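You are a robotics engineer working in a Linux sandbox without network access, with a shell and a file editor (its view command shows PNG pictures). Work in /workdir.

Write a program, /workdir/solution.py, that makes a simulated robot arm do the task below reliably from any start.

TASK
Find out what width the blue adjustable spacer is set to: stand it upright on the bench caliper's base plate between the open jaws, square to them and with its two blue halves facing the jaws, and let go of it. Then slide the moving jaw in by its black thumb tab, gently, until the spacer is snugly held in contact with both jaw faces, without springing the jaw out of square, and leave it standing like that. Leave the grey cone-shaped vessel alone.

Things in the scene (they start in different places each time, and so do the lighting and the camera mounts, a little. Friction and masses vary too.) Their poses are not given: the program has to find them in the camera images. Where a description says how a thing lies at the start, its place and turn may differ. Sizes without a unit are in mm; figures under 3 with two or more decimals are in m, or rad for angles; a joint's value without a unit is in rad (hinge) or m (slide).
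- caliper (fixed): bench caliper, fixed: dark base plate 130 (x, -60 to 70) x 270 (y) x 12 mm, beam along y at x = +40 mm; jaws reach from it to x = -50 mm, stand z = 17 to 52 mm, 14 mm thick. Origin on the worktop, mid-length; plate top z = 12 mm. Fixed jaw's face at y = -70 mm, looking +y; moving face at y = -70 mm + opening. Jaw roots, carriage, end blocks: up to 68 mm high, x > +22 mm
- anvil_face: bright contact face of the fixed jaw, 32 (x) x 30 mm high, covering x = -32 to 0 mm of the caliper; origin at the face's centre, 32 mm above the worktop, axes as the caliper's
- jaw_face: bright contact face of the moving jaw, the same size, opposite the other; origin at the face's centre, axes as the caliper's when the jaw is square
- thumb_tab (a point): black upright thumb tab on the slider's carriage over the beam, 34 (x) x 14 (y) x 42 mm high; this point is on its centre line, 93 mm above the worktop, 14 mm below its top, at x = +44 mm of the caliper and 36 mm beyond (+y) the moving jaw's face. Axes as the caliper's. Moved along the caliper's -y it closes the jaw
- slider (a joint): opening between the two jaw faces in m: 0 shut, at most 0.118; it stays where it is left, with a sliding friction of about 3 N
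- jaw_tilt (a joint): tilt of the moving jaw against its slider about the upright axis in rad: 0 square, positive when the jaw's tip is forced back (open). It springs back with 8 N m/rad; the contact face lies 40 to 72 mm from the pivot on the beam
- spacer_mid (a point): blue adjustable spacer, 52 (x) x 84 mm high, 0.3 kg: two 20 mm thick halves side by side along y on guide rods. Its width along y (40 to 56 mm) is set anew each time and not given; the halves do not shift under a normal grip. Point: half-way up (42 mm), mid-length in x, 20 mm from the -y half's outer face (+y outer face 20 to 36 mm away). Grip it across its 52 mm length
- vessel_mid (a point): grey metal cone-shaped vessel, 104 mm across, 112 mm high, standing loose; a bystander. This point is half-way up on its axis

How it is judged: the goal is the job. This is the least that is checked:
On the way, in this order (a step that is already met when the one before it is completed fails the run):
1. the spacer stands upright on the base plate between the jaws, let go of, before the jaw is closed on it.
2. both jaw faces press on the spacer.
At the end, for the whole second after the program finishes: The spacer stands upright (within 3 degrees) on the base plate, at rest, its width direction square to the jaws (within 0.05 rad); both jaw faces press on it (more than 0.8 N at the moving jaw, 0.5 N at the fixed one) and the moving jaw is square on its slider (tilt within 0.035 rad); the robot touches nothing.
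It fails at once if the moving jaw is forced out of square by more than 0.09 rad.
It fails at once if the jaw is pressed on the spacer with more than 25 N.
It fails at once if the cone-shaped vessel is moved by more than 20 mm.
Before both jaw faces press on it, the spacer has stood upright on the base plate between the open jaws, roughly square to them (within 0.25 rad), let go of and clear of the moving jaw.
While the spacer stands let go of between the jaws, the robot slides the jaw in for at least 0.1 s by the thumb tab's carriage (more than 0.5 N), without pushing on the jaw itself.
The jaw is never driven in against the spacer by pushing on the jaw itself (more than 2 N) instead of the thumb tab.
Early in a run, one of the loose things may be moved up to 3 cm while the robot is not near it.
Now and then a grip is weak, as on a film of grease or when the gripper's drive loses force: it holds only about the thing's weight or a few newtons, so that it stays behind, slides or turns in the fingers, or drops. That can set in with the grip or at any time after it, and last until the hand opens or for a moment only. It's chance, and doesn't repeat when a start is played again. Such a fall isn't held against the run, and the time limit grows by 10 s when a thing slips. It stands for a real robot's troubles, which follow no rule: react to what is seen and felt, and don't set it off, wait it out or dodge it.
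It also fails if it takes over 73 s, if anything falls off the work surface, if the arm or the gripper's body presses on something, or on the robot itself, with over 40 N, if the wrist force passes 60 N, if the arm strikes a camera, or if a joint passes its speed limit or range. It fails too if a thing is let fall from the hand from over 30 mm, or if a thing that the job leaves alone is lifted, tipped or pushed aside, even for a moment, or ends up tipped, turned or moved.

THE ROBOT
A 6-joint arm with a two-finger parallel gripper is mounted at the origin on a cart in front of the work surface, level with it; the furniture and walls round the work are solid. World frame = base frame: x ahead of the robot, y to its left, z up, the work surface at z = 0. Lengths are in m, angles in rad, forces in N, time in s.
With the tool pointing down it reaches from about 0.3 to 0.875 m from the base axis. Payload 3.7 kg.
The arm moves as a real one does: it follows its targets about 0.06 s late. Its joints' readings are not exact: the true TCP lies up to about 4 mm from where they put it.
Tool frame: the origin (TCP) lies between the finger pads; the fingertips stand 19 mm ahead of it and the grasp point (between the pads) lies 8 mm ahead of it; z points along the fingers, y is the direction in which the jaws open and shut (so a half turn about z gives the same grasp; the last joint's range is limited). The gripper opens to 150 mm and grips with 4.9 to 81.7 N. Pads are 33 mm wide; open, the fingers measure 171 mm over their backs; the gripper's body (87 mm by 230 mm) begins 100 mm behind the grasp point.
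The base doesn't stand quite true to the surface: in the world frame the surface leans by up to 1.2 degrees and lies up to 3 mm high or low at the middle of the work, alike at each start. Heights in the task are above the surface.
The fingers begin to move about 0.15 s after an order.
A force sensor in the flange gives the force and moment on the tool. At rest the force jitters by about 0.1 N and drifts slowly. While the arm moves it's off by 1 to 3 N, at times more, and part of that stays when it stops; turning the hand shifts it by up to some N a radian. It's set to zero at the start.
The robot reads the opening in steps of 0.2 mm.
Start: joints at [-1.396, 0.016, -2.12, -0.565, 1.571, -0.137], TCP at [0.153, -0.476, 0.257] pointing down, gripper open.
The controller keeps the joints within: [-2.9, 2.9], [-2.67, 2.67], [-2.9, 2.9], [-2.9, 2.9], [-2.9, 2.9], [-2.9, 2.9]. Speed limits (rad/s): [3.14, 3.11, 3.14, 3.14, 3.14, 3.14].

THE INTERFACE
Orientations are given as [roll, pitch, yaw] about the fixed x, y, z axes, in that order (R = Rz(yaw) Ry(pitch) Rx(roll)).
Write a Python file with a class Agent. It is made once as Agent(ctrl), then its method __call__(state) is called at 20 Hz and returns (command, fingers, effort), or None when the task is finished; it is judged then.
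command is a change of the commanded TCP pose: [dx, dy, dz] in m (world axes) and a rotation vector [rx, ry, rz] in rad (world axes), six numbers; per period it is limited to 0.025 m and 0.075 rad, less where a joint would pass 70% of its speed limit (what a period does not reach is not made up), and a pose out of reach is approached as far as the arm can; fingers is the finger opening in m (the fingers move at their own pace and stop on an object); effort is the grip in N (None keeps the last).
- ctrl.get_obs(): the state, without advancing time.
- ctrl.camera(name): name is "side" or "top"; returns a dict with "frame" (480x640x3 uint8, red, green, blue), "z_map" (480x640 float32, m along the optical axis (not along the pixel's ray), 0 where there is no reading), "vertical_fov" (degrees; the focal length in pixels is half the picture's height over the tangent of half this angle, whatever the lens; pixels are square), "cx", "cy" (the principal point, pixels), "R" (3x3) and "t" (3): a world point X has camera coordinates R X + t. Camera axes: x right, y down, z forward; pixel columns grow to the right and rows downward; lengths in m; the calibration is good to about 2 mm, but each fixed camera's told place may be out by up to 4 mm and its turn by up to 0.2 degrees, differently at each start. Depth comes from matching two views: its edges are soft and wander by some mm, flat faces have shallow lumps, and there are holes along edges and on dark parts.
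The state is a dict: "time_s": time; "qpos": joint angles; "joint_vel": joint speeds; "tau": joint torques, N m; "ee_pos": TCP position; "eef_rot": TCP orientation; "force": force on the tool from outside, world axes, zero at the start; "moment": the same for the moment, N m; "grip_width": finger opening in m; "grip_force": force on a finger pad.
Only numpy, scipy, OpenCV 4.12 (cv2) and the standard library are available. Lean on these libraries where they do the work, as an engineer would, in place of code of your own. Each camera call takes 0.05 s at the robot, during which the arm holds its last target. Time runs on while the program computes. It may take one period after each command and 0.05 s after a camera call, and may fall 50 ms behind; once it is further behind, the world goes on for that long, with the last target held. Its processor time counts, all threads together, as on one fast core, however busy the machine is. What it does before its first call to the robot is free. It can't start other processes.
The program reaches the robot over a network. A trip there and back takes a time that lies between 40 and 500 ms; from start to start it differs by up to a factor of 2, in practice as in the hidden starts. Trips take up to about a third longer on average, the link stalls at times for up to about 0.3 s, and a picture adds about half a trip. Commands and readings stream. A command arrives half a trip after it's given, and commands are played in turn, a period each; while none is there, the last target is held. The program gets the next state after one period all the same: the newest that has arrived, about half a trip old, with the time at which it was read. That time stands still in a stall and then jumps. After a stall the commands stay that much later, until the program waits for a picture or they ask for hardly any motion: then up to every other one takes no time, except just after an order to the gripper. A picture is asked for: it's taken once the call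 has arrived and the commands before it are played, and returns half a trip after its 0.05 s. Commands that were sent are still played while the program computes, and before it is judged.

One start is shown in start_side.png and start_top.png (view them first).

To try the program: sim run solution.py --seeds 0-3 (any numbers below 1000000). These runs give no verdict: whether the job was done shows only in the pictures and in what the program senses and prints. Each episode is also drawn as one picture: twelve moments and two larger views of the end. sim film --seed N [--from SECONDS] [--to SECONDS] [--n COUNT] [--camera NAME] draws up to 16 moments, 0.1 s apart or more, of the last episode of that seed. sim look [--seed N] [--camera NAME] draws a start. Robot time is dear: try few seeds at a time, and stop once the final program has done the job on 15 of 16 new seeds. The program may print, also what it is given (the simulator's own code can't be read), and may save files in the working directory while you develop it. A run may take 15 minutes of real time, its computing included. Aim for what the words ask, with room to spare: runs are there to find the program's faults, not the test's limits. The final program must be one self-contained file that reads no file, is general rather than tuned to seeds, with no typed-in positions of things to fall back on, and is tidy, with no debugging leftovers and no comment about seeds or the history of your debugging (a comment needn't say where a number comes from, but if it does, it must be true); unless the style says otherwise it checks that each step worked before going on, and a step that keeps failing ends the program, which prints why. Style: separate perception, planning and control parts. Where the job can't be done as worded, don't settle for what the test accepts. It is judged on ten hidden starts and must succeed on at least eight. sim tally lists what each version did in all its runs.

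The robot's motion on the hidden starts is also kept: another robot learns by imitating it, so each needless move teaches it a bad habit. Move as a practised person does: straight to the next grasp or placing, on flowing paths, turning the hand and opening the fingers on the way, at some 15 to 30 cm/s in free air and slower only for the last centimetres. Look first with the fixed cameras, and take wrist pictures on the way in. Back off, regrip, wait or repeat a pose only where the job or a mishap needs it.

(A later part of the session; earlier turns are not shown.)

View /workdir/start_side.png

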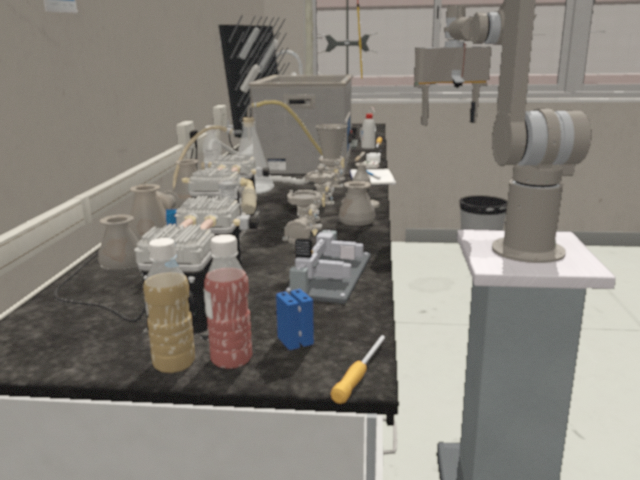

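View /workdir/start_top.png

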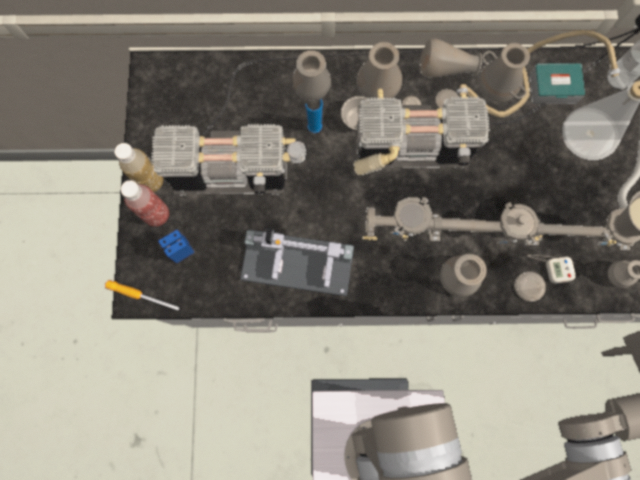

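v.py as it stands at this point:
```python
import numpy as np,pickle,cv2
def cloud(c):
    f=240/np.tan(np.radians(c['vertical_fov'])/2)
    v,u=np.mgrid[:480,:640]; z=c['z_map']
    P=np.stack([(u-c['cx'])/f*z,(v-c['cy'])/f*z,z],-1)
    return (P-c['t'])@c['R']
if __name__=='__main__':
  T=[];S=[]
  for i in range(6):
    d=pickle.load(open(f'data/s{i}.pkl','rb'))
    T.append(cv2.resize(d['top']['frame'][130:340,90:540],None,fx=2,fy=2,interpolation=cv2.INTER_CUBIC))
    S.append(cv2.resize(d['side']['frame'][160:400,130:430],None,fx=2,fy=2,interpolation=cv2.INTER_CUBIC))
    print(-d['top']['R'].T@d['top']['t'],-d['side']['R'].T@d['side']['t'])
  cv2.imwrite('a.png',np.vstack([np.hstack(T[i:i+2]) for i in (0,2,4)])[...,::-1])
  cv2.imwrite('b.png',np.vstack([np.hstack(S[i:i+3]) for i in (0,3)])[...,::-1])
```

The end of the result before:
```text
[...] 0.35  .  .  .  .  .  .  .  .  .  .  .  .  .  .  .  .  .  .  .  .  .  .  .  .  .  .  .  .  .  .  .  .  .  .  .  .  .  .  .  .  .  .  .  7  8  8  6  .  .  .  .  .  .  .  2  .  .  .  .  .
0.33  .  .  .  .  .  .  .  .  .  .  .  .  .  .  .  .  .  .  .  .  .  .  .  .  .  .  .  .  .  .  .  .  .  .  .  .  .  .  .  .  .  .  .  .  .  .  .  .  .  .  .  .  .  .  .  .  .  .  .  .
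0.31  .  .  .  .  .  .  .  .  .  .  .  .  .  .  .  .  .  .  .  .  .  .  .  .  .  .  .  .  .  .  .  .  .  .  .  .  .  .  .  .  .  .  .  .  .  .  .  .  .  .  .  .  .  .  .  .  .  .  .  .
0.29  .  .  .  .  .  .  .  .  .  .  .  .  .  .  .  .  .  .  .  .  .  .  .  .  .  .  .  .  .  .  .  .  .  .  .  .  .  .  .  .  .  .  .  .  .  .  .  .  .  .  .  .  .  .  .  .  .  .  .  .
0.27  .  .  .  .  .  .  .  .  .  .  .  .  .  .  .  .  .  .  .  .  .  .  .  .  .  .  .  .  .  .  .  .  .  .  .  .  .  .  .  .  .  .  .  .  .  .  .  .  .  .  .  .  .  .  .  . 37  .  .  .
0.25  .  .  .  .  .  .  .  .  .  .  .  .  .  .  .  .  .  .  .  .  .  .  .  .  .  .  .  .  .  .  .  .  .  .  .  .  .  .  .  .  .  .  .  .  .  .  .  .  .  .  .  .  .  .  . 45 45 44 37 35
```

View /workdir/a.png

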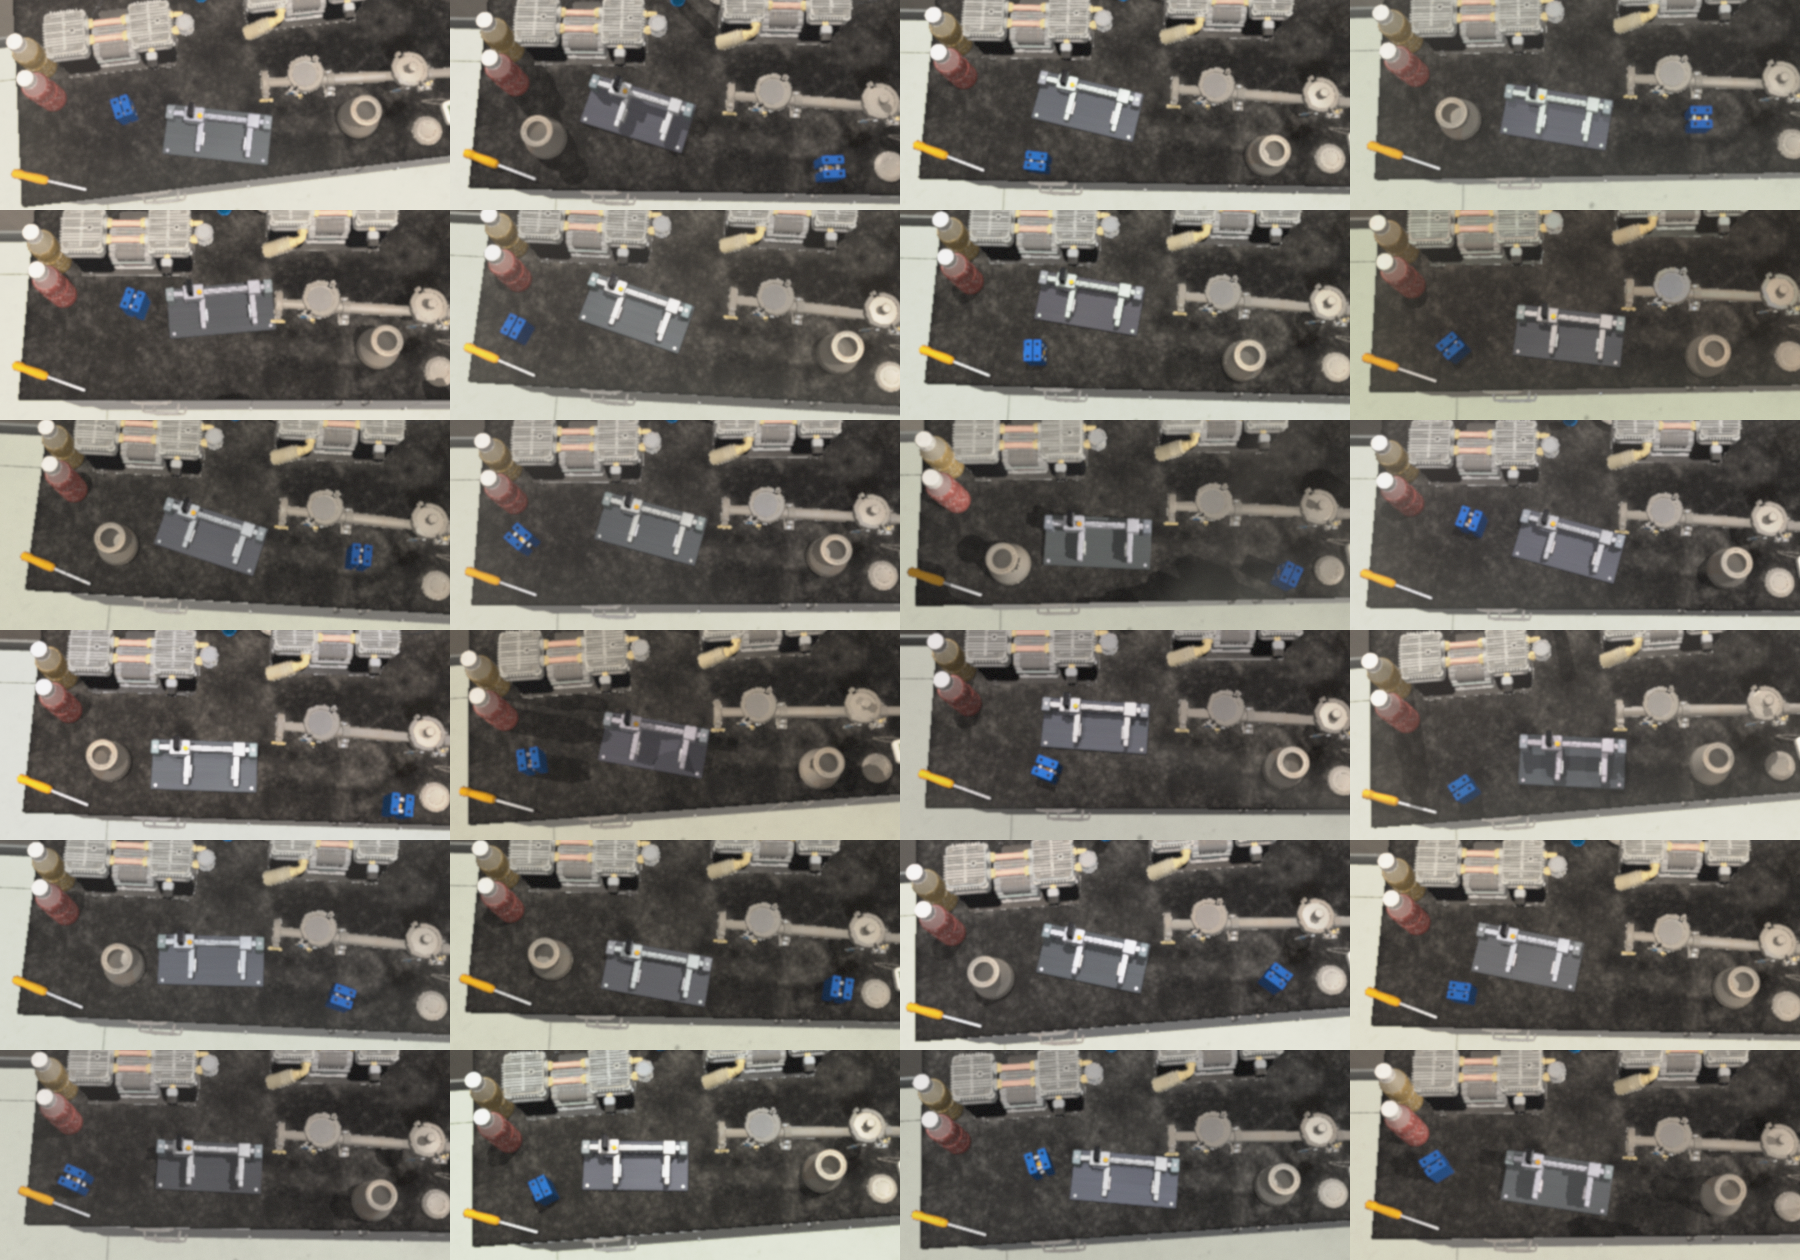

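```bash
cd /workdir; cat > v4.py <<'E'
import cv2,numpy as np
out=[]
for i in range(1,24):
    a=cv2.imread(f'pics/look_{i}.png');b=a[...,0].astype(int)-a[...,2]
    hsv=cv2.cvtColor(a,cv2.COLOR_BGR2HSV)
    m=((hsv[...,1]>110)&(b>25)).astype('u1')
    n,l,s,c=cv2.connectedComponentsWithStats(m)
    r=[(int(s[k,4]),int(np.median(hsv[...,0][l==k])),int(np.median(hsv[...,1][l==k])),int(np.percentile(b[l==k],10)),int(np.percentile(b[l==k],90)),c[k].astype(int).tolist()) for k in range(1,n) if s[k,4]>40]
    print(i,r);u,v=max(r)[-1];out.append(cv2.resize(a[v-25:v+25,u-25:u+25],None,fx=6,fy=6,interpolation=cv2.INTER_CUBIC))
out.append(out[0]*0)
cv2.imwrite('a.png',np.vstack([np.hstack(out[i:i+6]) for i in range(0,24,6)]))
E
python3 v4.py
```

View /workdir/a.png

```text
1 [(337, 102, 182, 61, 98, [289, 118]), (524, 108, 161, 61, 136, [212, 239])]
2 [(355, 101, 194, 55, 86, [317, 122]), (292, 108, 171, 56, 132, [468, 290]), (323, 108, 170, 49, 130, [470, 305])]
3 [(337, 102, 191, 51, 87, [312, 117]), (506, 107, 173, 46, 140, [226, 291])]
4 [(345, 103, 163, 52, 80, [313, 106]), (236, 108, 157, 46, 123, [437, 240]), (281, 108, 154, 47, 122, [438, 255])]
5 [(366, 101, 199, 60, 113, [313, 121]), (638, 107, 168, 63, 135, [224, 222])]
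6 [(324, 103, 140, 47, 75, [323, 114]), (427, 108, 152, 63, 127, [153, 246])]
7 [(340, 101, 194, 49, 86, [319, 113]), (497, 107, 183, 54, 161, [222, 271])]
8 [(320, 102, 151, 42, 59, [311, 107]), (481, 107, 154, 35, 97, [191, 265])]
9 [(340, 101, 193, 52, 87, [324, 116]), (531, 108, 163, 43, 103, [448, 266])]
10 [(337, 102, 179, 49, 77, [311, 118]), (218, 108, 149, 42, 112, [164, 243]), (210, 108, 147, 40, 111, [155, 252])]
11 [(360, 101, 197, 56, 136, [305, 113]), (369, 109, 138, 52, 85, [480, 283])]
12 [(284, 104, 130, 40, 67, [309, 122]), (556, 109, 157, 46, 142, [211, 230])]
13 [(324, 101, 194, 54, 90, [318, 122]), (629, 107, 170, 47, 139, [487, 305])]
14 [(360, 101, 196, 52, 92, [296, 114]), (617, 107, 165, 42, 108, [171, 260])]
15 [(340, 102, 185, 45, 78, [318, 109]), (243, 108, 177, 43, 158, [238, 262]), (253, 107, 180, 39, 157, [233, 274])]
16 [(327, 103, 160, 55, 79, [296, 114]), (508, 107, 153, 47, 115, [202, 287])]
17 [(344, 103, 173, 53, 81, [317, 117]), (531, 108, 160, 46, 131, [430, 287])]
18 [(334, 101, 193, 50, 76, [310, 111]), (657, 107, 169, 39, 123, [477, 278])]
19 [(375, 102, 195, 54, 94, [294, 116]), (630, 108, 171, 49, 141, [465, 268])]
20 [(339, 101, 196, 54, 90, [317, 122]), (567, 107, 172, 51, 130, [201, 282])]
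21 [(346, 103, 167, 49, 78, [318, 112]), (261, 108, 159, 55, 116, [168, 252]), (255, 108, 155, 54, 115, [161, 265])]
22 [(146, 86, 112, 51, 54, [554, 61]), (346, 101, 190, 50, 86, [299, 116]), (608, 106, 176, 43, 149, [182, 269])]
23 [(345, 102, 193, 49, 85, [300, 118]), (253, 106, 180, 46, 151, [235, 240]), (249, 107, 181, 47, 150, [221, 245])]
```

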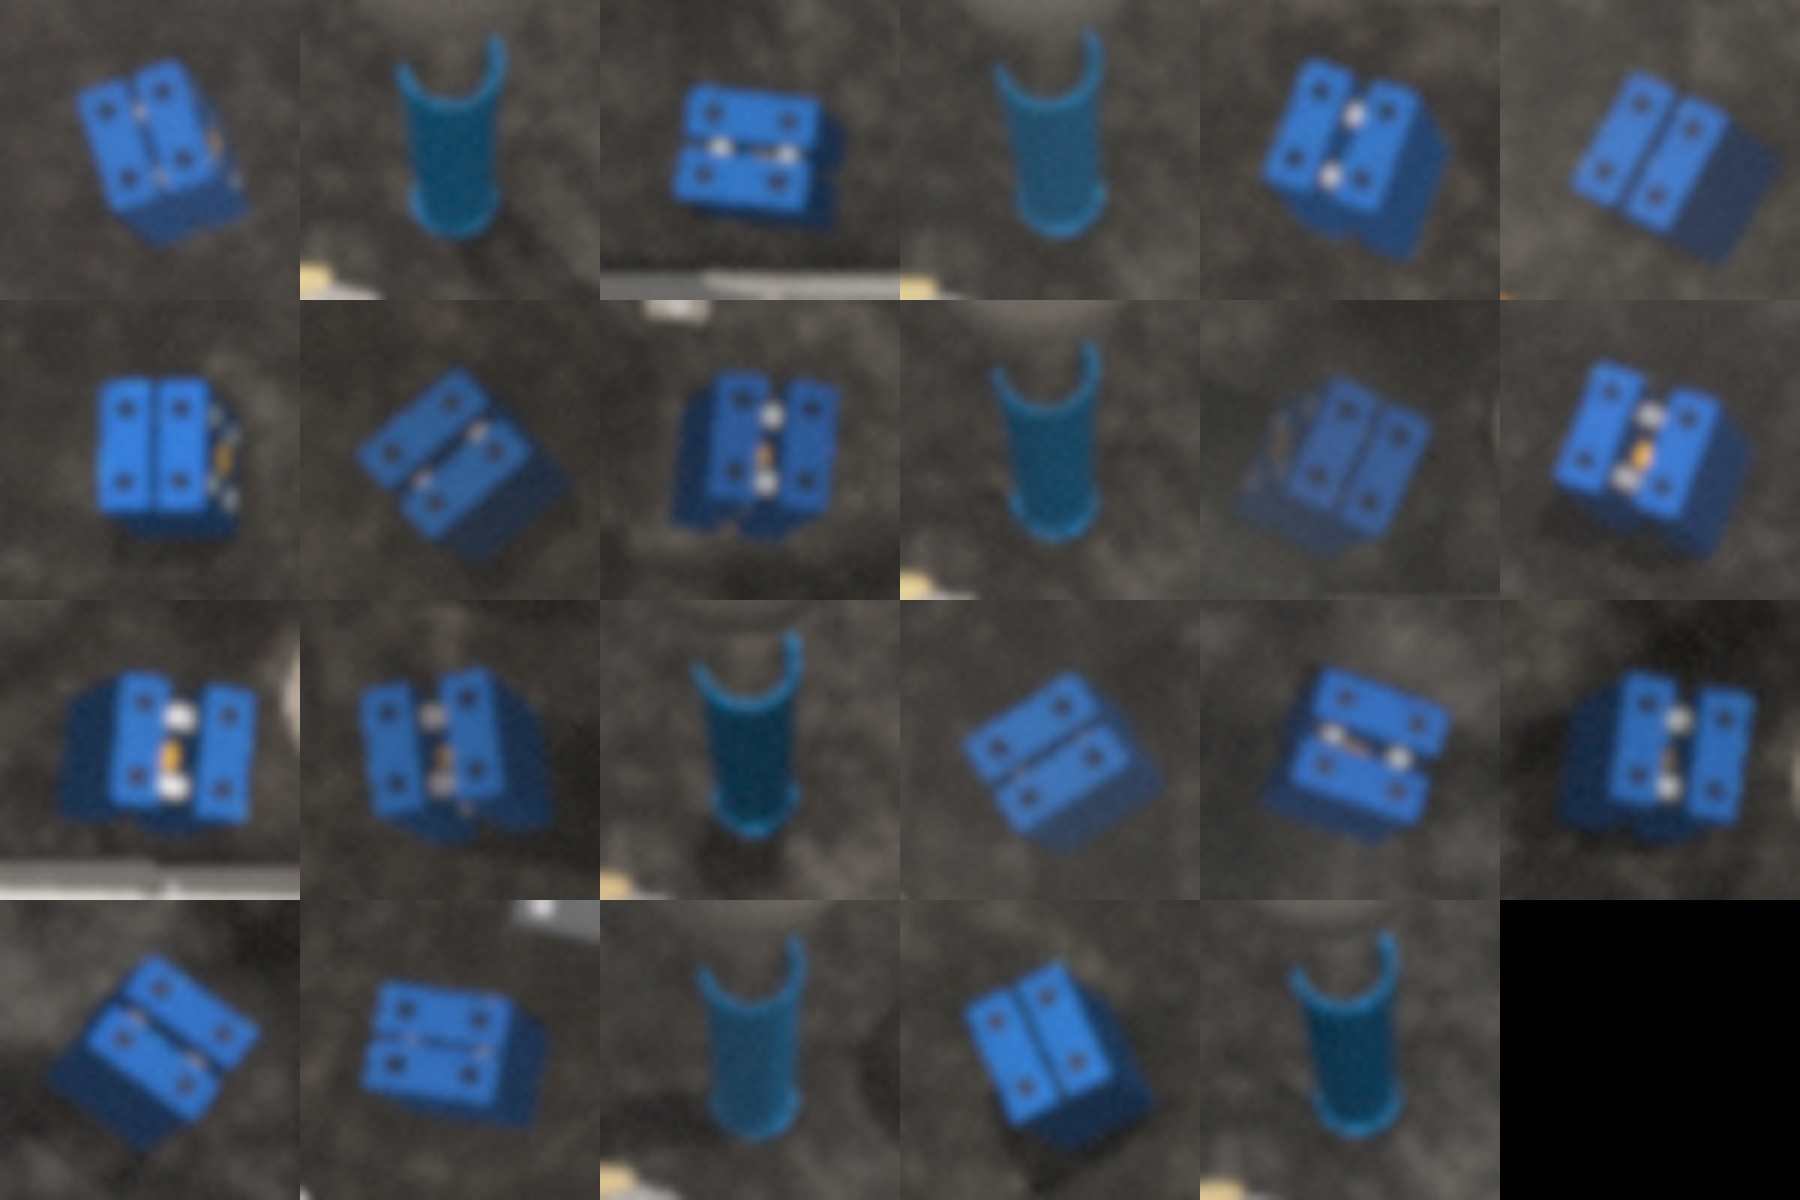

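```bash
cd /workdir; mkdir -p src; cat > src/0_head.py <<'E'
"""Stand the adjustable spacer in the bench caliper, close the jaw on it and read its width.

Perception  fits box models of the caliper and the spacer to the fixed cameras' pictures.
Planning    chooses hand poses and rounded paths that keep clear of the bench's clutter.
Control     streams those paths, watches force and grip, and sequences the job.
"""
from collections import namedtuple
from itertools import product

import cv2
import numpy as np
from scipy.optimize import approx_fprime, least_squares
from scipy.spatial.transform import Rotation

cv2.setNumThreads(1)

MM = 0.001
X, Y, Z = np.eye(3)


class Failure(Exception):
    """A step that cannot be completed; the message says why."""


# ======================================================================================
# Geometry and models of the things
# ======================================================================================

def turn(axis, angle):
    return cv2.Rodrigues(np.asarray(axis, float) * angle)[0]


def rotvec(R):
    return Rotation.from_matrix(R).as_rotvec()


def angle_between(a, b):
    """Angle between two unit vectors."""
    return np.arccos(np.clip(a @ b, -1.0, 1.0))


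class Pose:
    """A rigid transform; `a * b` composes."""

    def __init__(self, p=(0, 0, 0), R=np.eye(3)):
        self.p, self.R = np.array(p, float), R

    def __mul__(self, other):
        return Pose(self.to_world(other.p), self.R @ other.R)

    def inverse(self):
        return Pose(-self.p @ self.R, self.R.T)

    def to_world(self, points):
        return np.asarray(points) @ self.R.T + self.p

    def to_local(self, points):
        return (np.asarray(points) - self.p) @ self.R

    def moved(self, shift):
        return Pose(self.p + shift, self.R)


Box = namedtuple("Box", "centre half material")
CORNERS = np.array(list(product((-1, 1), repeat=3)), float)


def box(x, y, z, material=0):
    """A box from its three ranges in mm."""
    low, high = np.sort([x, y, z], axis=1).T * MM
    return Box((low + high) / 2, (high - low) / 2, material)


def corners(part):
    return part.centre + CORNERS * part.half


def distance_to_box(points, part):
    return np.linalg.norm(np.maximum(np.abs(points - part.centre) - part.half, 0), axis=-1)


class Caliper:
    """The caliper's pose and the opening between its jaw faces."""

    PLATE = box((-60, 70), (-135, 135), (0, 12))
    PLATE_TOP = 12 * MM
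    ANVIL_Y = -70 * MM
    FACE_X = -16 * MM
    TAB_X, TAB_BACK, TAB_TOP = 44 * MM, 43 * MM, 107 * MM
    MAX_OPENING = 118 * MM

    def __init__(self, pose, opening):
        self.pose, self.opening = pose, opening

    def parts(self, eye=None):
        """Its boxes from the lowest up, which is also the order to paint them from above."""
        steel, block, black, brass = 1, 2, 3, 4
        face = (self.ANVIL_Y + self.opening) / MM
        parts = [self.PLATE]
        parts += [box((-53.5, -46.5), (y - 3.5, y + 3.5), (12, 14), steel) for y in (-122, 122)]
        for y, back in ((-70, -1), (face, 1)):
            parts += [box((-32, 0), (y, y + 6 * back), (17, 47), steel),
                      box((-50, -34), (y + 7 * back, y + 19 * back), (17, 49), steel),
                      box((-34, 24), (y + 6 * back, y + 20 * back), (17, 52), steel)]
        parts += [box((22, 58), (113 * side, 133 * side), (12, 58), block) for side in (-1, 1)]
        return parts + [box((32, 48), (-113, 113), (22, 60), steel),
                        box((22, 58), (-102, -72), (17, 68), steel),
                        box((22, 58), (face + 6, face + 56), (17, 68), steel),
                        box((33, 45), (face + 9, face + 21), (68, 76), brass),
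                        box((27, 61), (face + 29, face + 43), (68, 107), black)]


class Spacer:
    """The spacer's pose (origin at its centre, z along its height) and its width."""

    LENGTH, HEIGHT = 52 * MM, 84 * MM
    MIN_WIDTH, MAX_WIDTH = 40 * MM, 56 * MM

    def __init__(self, pose, width):
        self.pose, self.width = pose, width

    @property
    def hull(self):
        return Box(np.zeros(3), np.array([self.LENGTH, self.width, self.HEIGHT]) / 2, 0)

    def parts(self, eye):
        """Its boxes in the order to paint them for an eye at the given local point."""
        outer = self.width / 2 / MM
        near = 1 if eye[1] > 0 else -1

        def half(side):
            y = side * (outer - 10)
            holes = [box((x - 3, x + 3), (y - 3, y + 3), (42, 42), None) for x in (-14, 14)]
            return [box((-26, 26), (y - 10, y + 10), (-42, 42))] + (holes if eye[2] > 0 else [])

        rods = [box((x - 4, x + 4), (20 - outer, outer - 20), (z - 4, z + 4), None)
                for x in (-14, 14) for z in (-22, 22)]
        return half(-near) + rods + half(near)


E
cat > src/1_perc.py <<'E'
# ======================================================================================
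# Perception
# ======================================================================================

class View:
    """One camera picture; `offset` corrects the camera's told place."""

    def __init__(self, shot, offset=(0, 0, 0)):
        self.rgb, self.depth = shot["frame"], shot["z_map"]
        self.pose = Pose(-shot["t"] @ shot["R"] + offset, shot["R"].T)
        self.focal = self.depth.shape[0] / 2 / np.tan(np.radians(shot["vertical_fov"]) / 2)
        self.centre = np.array([shot["cx"], shot["cy"]])
        self.blue = cv2.subtract(self.rgb[..., 2], self.rgb[..., 0])

    def project(self, points):
        local = self.pose.to_local(points)
        return local[..., :2] / local[..., 2:] * self.focal + self.centre

    def points(self, rows, cols):
        """World points of the given pixels; those without depth land on the camera itself."""
        depth = self.depth[rows, cols]
        rays = np.stack([(cols - self.centre[0]) / self.focal,
                         (rows - self.centre[1]) / self.focal, np.ones(depth.shape)], axis=-1)
        return self.pose.to_world(rays * depth[..., None])

    def cloud(self, stride):
        rows, cols = np.nonzero(self.depth[::stride, ::stride])
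        return self.points(rows * stride, cols * stride)

    def spacer_mask(self):
        hsv = cv2.cvtColor(self.rgb, cv2.COLOR_RGB2HSV)
        return cv2.inRange(hsv, (103, 100, 0), (120, 255, 255)) & cv2.inRange(self.blue, 25, 255)


class Window:
    """A patch of one picture channel, against which painted box models are compared."""

    OVERSAMPLE = 4
    BLUR = 0.9      # the cameras' softness in pixels
    FACES = {(axis, side): [i for i in order if CORNERS[i, axis] == side]
             for axis, order in enumerate(([0, 1, 3, 2, 4, 5, 7, 6], [0, 1, 5, 4, 2, 3, 7, 6],
                                           [0, 2, 6, 4, 1, 3, 7, 5])) for side in (-1, 1)}

    def __init__(self, view, channel, outline, margin):
        self.view = view
        pixels = view.project(outline)
        limit = np.array(channel.shape[::-1])
        self.low = np.clip(pixels.min(0) - margin, 0, limit - 8).astype(int)
        high = np.clip(pixels.max(0) + margin + 1, self.low + 8, limit).astype(int)
        self.rows, self.cols = np.mgrid[self.low[1]:high[1], self.low[0]:high[0]]
        self.image = channel[self.rows, self.cols].astype(np.float32)
        self.used = np.ones(self.image.shape, bool)
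        fine = np.indices(np.array(self.image.shape) * self.OVERSAMPLE) // self.OVERSAMPLE
        self.pixel_of_sample = (fine[0] * self.image.shape[1] + fine[1]).ravel()

    def keep_near(self, outline, margin):
        """Use only the pixels within `margin` of the outline's hull."""
        hull = cv2.convexHull(np.round(self.view.project(outline) - self.low).astype(np.int32))
        mask = cv2.fillConvexPoly(np.zeros(self.image.shape, np.uint8), hull, 1)
        self.used &= cv2.dilate(mask, np.ones((2 * margin + 1,) * 2, np.uint8)) > 0

    def drop_hidden(self, outline):
        """Leave out the pixels where something stands in front of the outline."""
        depth = self.view.depth[self.rows, self.cols]
        nearest = self.view.pose.to_local(outline)[:, 2].min()
        raised = self.view.points(self.rows, self.cols)[..., 2] > 30 * MM
        hidden = (depth > 0) & (depth < nearest - 15 * MM) & raised & (self.image < 25)
        self.used &= cv2.dilate(hidden.astype(np.uint8), np.ones((5, 5), np.uint8)) == 0

    def coverage(self, thing):
        """Each pixel's share of background and of each material's x, y and z faces."""
        n = self.OVERSAMPLE
        eye = thing.pose.to_local(self.view.pose.p)
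        parts = thing.parts(eye)
        # Painting fills a polygon's border too, so each box is shrunk by that much.
        border = 0.5 / n * np.linalg.norm(eye) / self.view.focal
        centres = np.array([part.centre for part in parts])
        halves = np.maximum(np.array([part.half for part in parts]) - border, 0)
        pixels = self.view.project(thing.pose.to_world(centres[:, None] + CORNERS * halves[:, None]))
        vertices = np.round(((pixels - self.low + 0.5) * n - 0.5) * 16).astype(np.int32)
        labels = np.zeros(np.array(self.image.shape) * n, np.uint8)
        for part, points, facing in zip(parts, vertices, np.where(eye > centres, 1, -1)):
            for axis in range(3):
                label = 0 if part.material is None else 1 + 3 * part.material + axis
                cv2.fillConvexPoly(labels, points[self.FACES[axis, facing[axis]]], label, shift=4)
        count = 4 + 3 * max(part.material or 0 for part in parts)
        shares = np.bincount(self.pixel_of_sample * count + labels.ravel(),
                             minlength=self.image.size * count).astype(np.float32) / n ** 2
        return cv2.GaussianBlur(shares.reshape(*self.image.shape, count), (5, 5), self.BLUR)[self.used]

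    def residual(self, thing):
        """Picture minus model, with each face's brightness chosen to suit the lighting."""
        shares, seen = self.coverage(thing), self.image[self.used]
        normal = (shares.T @ shares).astype(float) + 1e-2 * np.eye(shares.shape[1])
        return seen - shares @ np.linalg.solve(normal, shares.T @ seen).astype(np.float32)

    def misfit(self, thing):
        """The share of the patch's variance that the model leaves unexplained."""
        seen = self.image[self.used]
        return np.mean(self.residual(thing) ** 2) / (seen.var() + 1) if seen.size > 50 else 1.0


def fit(windows, build, steps, rounds):
    """The thing `build(change)` that matches the windows best; `steps` scales each parameter."""
    def residual(x):
        thing = build(x * steps)
        return np.concatenate([window.residual(thing) for window in windows]).astype(float)

    result = least_squares(residual, np.zeros(len(steps)), lambda x: approx_fprime(x, residual, 1.0),
                           loss="soft_l1", f_scale=15, x_scale=4.0, max_nfev=rounds, ftol=2e-3)
    return build(result.x * steps)


class Perception:
    """Finds the surface, the caliper, the spacer and the clutter; later follows the spacer."""

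    REACH = 0.78    # things to be handled lie nearer to the base than this

    def __init__(self, top_shot, side_shot):
        self.surface, height = self._find_surface(View(top_shot).cloud(4))
        self.offsets = {"top": -height * Z}
        top = View(top_shot, self.offsets["top"])
        cloud = top.cloud(2)
        cloud = cloud[(cloud[:, 0] > 0.25) & (np.hypot(*cloud[:, :2].T) < 1.05)]
        self.caliper = self.refine_caliper(top, self._detect_caliper(top, cloud))
        self.spacer = self._find_standing_spacer(top)
        self._align_side_camera(side_shot)
        self.bench, self.clutter = self._split_cloud(cloud)

    def view(self, name, shot):
        return View(shot, self.offsets[name])

    def on_surface(self, xy, yaw=0.0, height=0.0):
        """The pose at world position `xy` that stands `height` above the surface."""
        normal = self.surface.R[:, 2]
        z = self.surface.p[2] - (np.asarray(xy) - self.surface.p[:2]) @ normal[:2] / normal[2]
        return Pose([*xy, z + height], self.surface.R @ turn(Z, yaw))

    def height_of(self, points):
        return self.surface.to_local(points)[..., 2]

    @staticmethod
    def _find_surface(cloud):
        """The surface's frame, put at z = 0 mid-work, and the height the camera gave it there."""
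        reach = np.hypot(*cloud[:, :2].T)
        points = cloud[(cloud[:, 0] > 0.3) & (reach < Perception.REACH) & (np.abs(cloud[:, 2]) < 0.025)]
        if len(points) < 200:
            raise Failure("the work surface is not in view")
        middle = np.median(points[:, :2], axis=0)
        design = np.c_[points[:, :2] - middle, np.ones(len(points))]
        inliers = np.ones(len(points), bool)
        for _ in range(6):
            plane = np.linalg.lstsq(design[inliers], points[inliers, 2], rcond=None)[0]
            error = points[:, 2] - design @ plane
            inliers = np.abs(error) < 2.2 * error[inliers].std()
        return Pose([*middle, 0], turn([plane[1], -plane[0], 0], 1.0)), plane[2]

    def _detect_caliper(self, top, cloud):
        """Match the caliper's plan view, at every turn, to a map of bright things of its height."""
        cell, size = 5 * MM, 64
        low = np.array([0.15, -0.75])
        shape = (150, 300)
        grid = np.stack(np.indices(shape), axis=-1) * cell + low
        level = self.on_surface(self.surface.p[:2], height=56 * MM)
        lifted = level.to_world(np.dstack([grid - level.p[:2], np.zeros(shape)]))
        pixels = top.project(lifted).astype(np.float32)
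        grey = cv2.remap(cv2.cvtColor(top.rgb, cv2.COLOR_RGB2GRAY), pixels, None, cv2.INTER_LINEAR)
        depth = cv2.remap(top.depth, pixels, None, cv2.INTER_NEAREST)
        above = top.pose.to_local(lifted)[..., 2] - depth
        scene = (grey * ((depth == 0) | (np.abs(above) < 40 * MM))).astype(np.float32)
        scene = cv2.GaussianBlur(scene, (0, 0), 1.0)

        def match(image, yaw, opening):
            template = np.zeros((size, size), np.float32)
            for part in Caliper(Pose(), opening).parts()[3:]:
                outline = (corners(part)[[0, 2, 6, 4]] @ turn(Z, yaw).T)[:, 1::-1] / cell + size / 2
                cv2.fillConvexPoly(template, np.round(outline * 16).astype(np.int32),
                                   float(part.material != 3), shift=4)
            scores = cv2.matchTemplate(image, cv2.GaussianBlur(template, (0, 0), 0.8), cv2.TM_CCOEFF_NORMED)
            _, score, _, (col, row) = cv2.minMaxLoc(scores)
            return score, row, col, yaw, opening

        _, row, col, yaw, _ = max(match(scene, yaw, 0.1) for yaw in np.arange(-np.pi, np.pi, 0.13))
        row, col = max(row - 4, 0), max(col - 4, 0)
        patch = scene[row:row + size + 8, col:col + size + 8]
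        options = product(yaw + np.array([-0.05, 0, 0.05, np.pi - 0.05, np.pi, np.pi + 0.05]),
                          np.arange(64 * MM, Caliper.MAX_OPENING + MM, 6 * MM))
        score, down, right, yaw, opening = max(match(patch, *option) for option in options)
        if score < 0.5:
            raise Failure("the caliper was not found")
        xy = low + (np.array([row + down, col + right]) + size / 2) * cell
        return Caliper(self.on_surface(xy, yaw), opening)

    @staticmethod
    def _caliper_window(top, caliper):
        outline = caliper.pose.to_world(np.vstack([corners(part) for part in caliper.parts()]))
        window = Window(top, cv2.cvtColor(top.rgb, cv2.COLOR_RGB2GRAY), outline, 4)
        window.keep_near(outline, 3)
        return window

    def refine_caliper(self, top, guess):
        def build(d):
            return Caliper(guess.pose * Pose([d[0], d[1], 0], turn(Z, d[2])), guess.opening + d[3])

        window = self._caliper_window(top, guess)
        caliper = fit([window], build, np.array([MM, MM, 0.01, MM]), 8)
        if window.misfit(caliper) > 0.35:
            raise Failure("the caliper's picture does not match its model")
        return caliper

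    def _blue_points(self, view):
        """World points on the largest patch of the spacer's blue within reach."""
        mask = view.spacer_mask()
        count, labels = cv2.connectedComponents(cv2.dilate(mask, np.ones((9, 9), np.uint8)))
        rows, cols = np.nonzero((mask > 0) & (view.depth > 0))
        points, patch = view.points(rows, cols), labels[rows, cols]
        near = (np.hypot(*points[:, :2].T) < self.REACH) & (np.abs(points[:, 2] - 0.07) < 0.1)
        sizes = np.bincount(patch[near], minlength=count)
        return points[near & (patch == sizes.argmax())] if sizes.max() >= 60 else None

    @staticmethod
    def _spacer_window(view, spacer, margin):
        outline = spacer.pose.to_world(corners(spacer.hull))
        window = Window(view, view.blue, outline, margin)
        window.drop_hidden(outline)
        return window

    def _find_standing_spacer(self, top):
        points = self._blue_points(top)
        if points is None:
            raise Failure("the spacer was not found")
        blue = top.blue[tuple(np.round(top.project(points)).astype(int).T[::-1])]
        centre = points[blue >= np.median(blue), :2].mean(axis=0)
        guesses = [Spacer(self.on_surface(centre, yaw, Spacer.HEIGHT / 2), width)
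                   for yaw in np.arange(0, np.pi, np.pi / 12) for width in (44 * MM, 52 * MM)]
        window = self._spacer_window(top, guesses[0], 9)
        guess = min(guesses, key=window.misfit)

        def refine(start):
            def build(d):
                return Spacer(start * Pose([d[0], d[1], 0], turn(Z, d[2])), guess.width + d[3])
            return fit([window], build, np.array([0.7 * MM, 0.7 * MM, 0.03, MM]), 10)

        spacer = min((refine(guess.pose * Pose(R=turn(Z, yaw))) for yaw in (0, np.pi / 2)), key=window.misfit)
        if window.misfit(spacer) > 0.2:
            raise Failure("the spacer is not standing upright at the start")
        return Spacer(spacer.pose, np.clip(spacer.width, Spacer.MIN_WIDTH, Spacer.MAX_WIDTH))

    def _align_side_camera(self, shot):
        """Shift the side camera so that it sees the spacer where the top camera does."""
        side = View(shot)
        window = self._spacer_window(side, self.spacer, 12)

        def build(d):
            return Spacer(self.spacer.pose.moved(side.pose.R[:, :2] @ d), self.spacer.width)

        self.offsets["side"] = self.spacer.pose.p - fit([window], build, np.array([MM, MM]), 14).pose.p

    def _split_cloud(self, cloud):
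        """Points of bare bench, and of everything on it but the caliper and the spacer."""
        height = self.height_of(cloud)
        plan = self.caliper.pose.to_local(cloud) * [1, 1, 0]
        known = (distance_to_box(plan, Caliper.PLATE) < 6 * MM) & (height < 0.115)
        known |= distance_to_box(self.spacer.pose.to_local(cloud), self.spacer.hull) < 16 * MM
        raised = cloud[(height > 14 * MM) & (height < 0.3) & ~known]
        raised = raised[np.argsort(-raised[:, 2])]
        cells = np.floor(raised[:, :2] / (8 * MM)).astype(int) @ [1000, 1]
        return cloud[np.abs(height) < 10 * MM], raised[np.unique(cells, return_index=True)[1]]


E
cat > tp.py <<'E'
import pickle,time,sys,glob
exec(open('src/0_head.py').read()+open('src/1_perc.py').read())
out=[]
def vis(w,t,f,size):
    r=np.zeros_like(w.image);r[w.used]=w.residual(t)
    a=np.hstack([w.image,(w.image-r)*w.used,128+2*r]);a=cv2.resize(np.clip(a,0,255).astype('u1'),None,fx=f,fy=f,interpolation=0)
    b=np.zeros(size,'u1');a=a[:size[0],:size[1]];b[:a.shape[0],:a.shape[1]]=a;return b
o2=[]
for i in range(6):
    d=pickle.load(open(f'data/s{i}.pkl','rb'))
    for a,b in(('top','side'),('top2','side2')):
        t=time.process_time();P=Perception(d[a],d[b]);t=time.process_time()-t
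        top=P.view('top',d[a]);side=P.view('side',d[b])
        w=P._caliper_window(top,P.caliper);w1=P._spacer_window(top,P.spacer,9);w2=P._spacer_window(side,P.spacer,6)
        print(i,'%.2fs'%t,'cal',(P.caliper.pose.p*1e3).round(1),rotvec(P.caliper.pose.R).round(3),round(P.caliper.opening*1e3,1),'%.3f'%w.misfit(P.caliper),'sp',(P.spacer.pose.p*1e3).round(1),rotvec(P.spacer.pose.R)[2].round(3),round(P.spacer.width*1e3,1),'%.3f %.3f'%(w1.misfit(P.spacer),w2.misfit(P.spacer)),(P.offsets['top'][2]*1e3).round(1),(P.offsets['side']*1e3).round(1))
    out.append(vis(w,P.caliper,4,(330,1650)));o2.append(np.hstack([vis(w1,P.spacer,5,(280,900)),vis(w2,P.spacer,5,(280,800))]))
cv2.imwrite('a.png',np.vstack(out[:4]));cv2.imwrite('b.png',np.vstack(o2))
E
OMP_NUM_THREADS=1 python3 tp.py
```

View /workdir/a.png

View /workdir/b.png

```text
0 0.83s cal [456.8 229.1  -1.6] [-0.01   0.007 -0.294] 103.6 0.094 sp [ 388.4 -208.2   44.8] 0.619 54.0 0.034 0.025 -5.0 [ 2.  -1.4  5.3]
0 0.71s cal [457.  229.4  -1.5] [-0.009  0.005 -0.294] 103.3 0.093 sp [ 388.4 -208.3   44.4] 0.621 54.2 0.033 0.029 -4.8 [ 1.6 -1.2  4.7]
1 0.63s cal [519.6 227.5  -1.5] [-0.006  0.007  0.127] 97.7 0.107 sp [ 373.4 -278.8   44.6] 0.825 47.6 0.006 0.029 3.3 [-0.1  1.2 -3.8]
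1 0.59s cal [519.6 227.4  -1.6] [-0.006  0.007  0.127] 97.9 0.107 sp [ 373.5 -278.7   44.6] 0.827 47.7 0.006 0.030 3.0 [-0.1  1.2 -3.8]
2 0.61s cal [458.1 161.9  -1.2] [-0.01   0.006 -0.26 ] 100.4 0.158 sp [ 430.9 -164.9   44. ] 2.112 51.9 0.012 0.053 0.4 [-3.1 -2.5  6.8]
2 0.60s cal [458.1 162.   -1.2] [-0.01   0.006 -0.261] 100.1 0.157 sp [ 430.7 -164.7   44.1] 2.11 51.8 0.012 0.052 0.2 [-3.2 -2.5  7. ]
3 0.62s cal [441.9  31.2   0.6] [-0.014  0.008 -0.036] 91.6 0.097 sp [490.1 370.8  37.4] 2.578 47.8 0.011 0.016 -2.0 [-0.6  0.9 -3.1]
3 0.58s cal [442.   31.3   0.5] [-0.014  0.007 -0.036] 91.6 0.097 sp [490.  370.9  37.5] 2.572 47.9 0.011 0.017 -1.7 [-0.8  0.9 -3. ]
4 0.59s cal [465.3 191.3  -1.5] [-0.011  0.01  -0.267] 101.0 0.084 sp [ 438.4 -250.    45. ] 0.055 47.1 0.010 0.020 4.3 [-8.6 -1.8  2.6]
4 0.61s cal [465.3 191.3  -1.7] [-0.012  0.009 -0.269] 100.7 0.083 sp [ 438.3 -249.9   45.2] 0.054 47.0 0.010 0.020 4.2 [-8.6 -1.9  2.8]
5 0.55s cal [453.9 123.2  -0.8] [-0.01   0.004 -0.174] 91.1 0.096 sp [ 401.  -152.7   44.2] -0.005 46.8 0.010 0.098 -6.7 [-0.   0.1 -0.3]
5 0.56s cal [453.9 123.2  -0.8] [-0.011  0.005 -0.174] 91.0 0.096 sp [ 400.9 -152.7   44.4] -0.004 46.8 0.010 0.087 -6.8 [-0.6 -0.2  0.4]
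```

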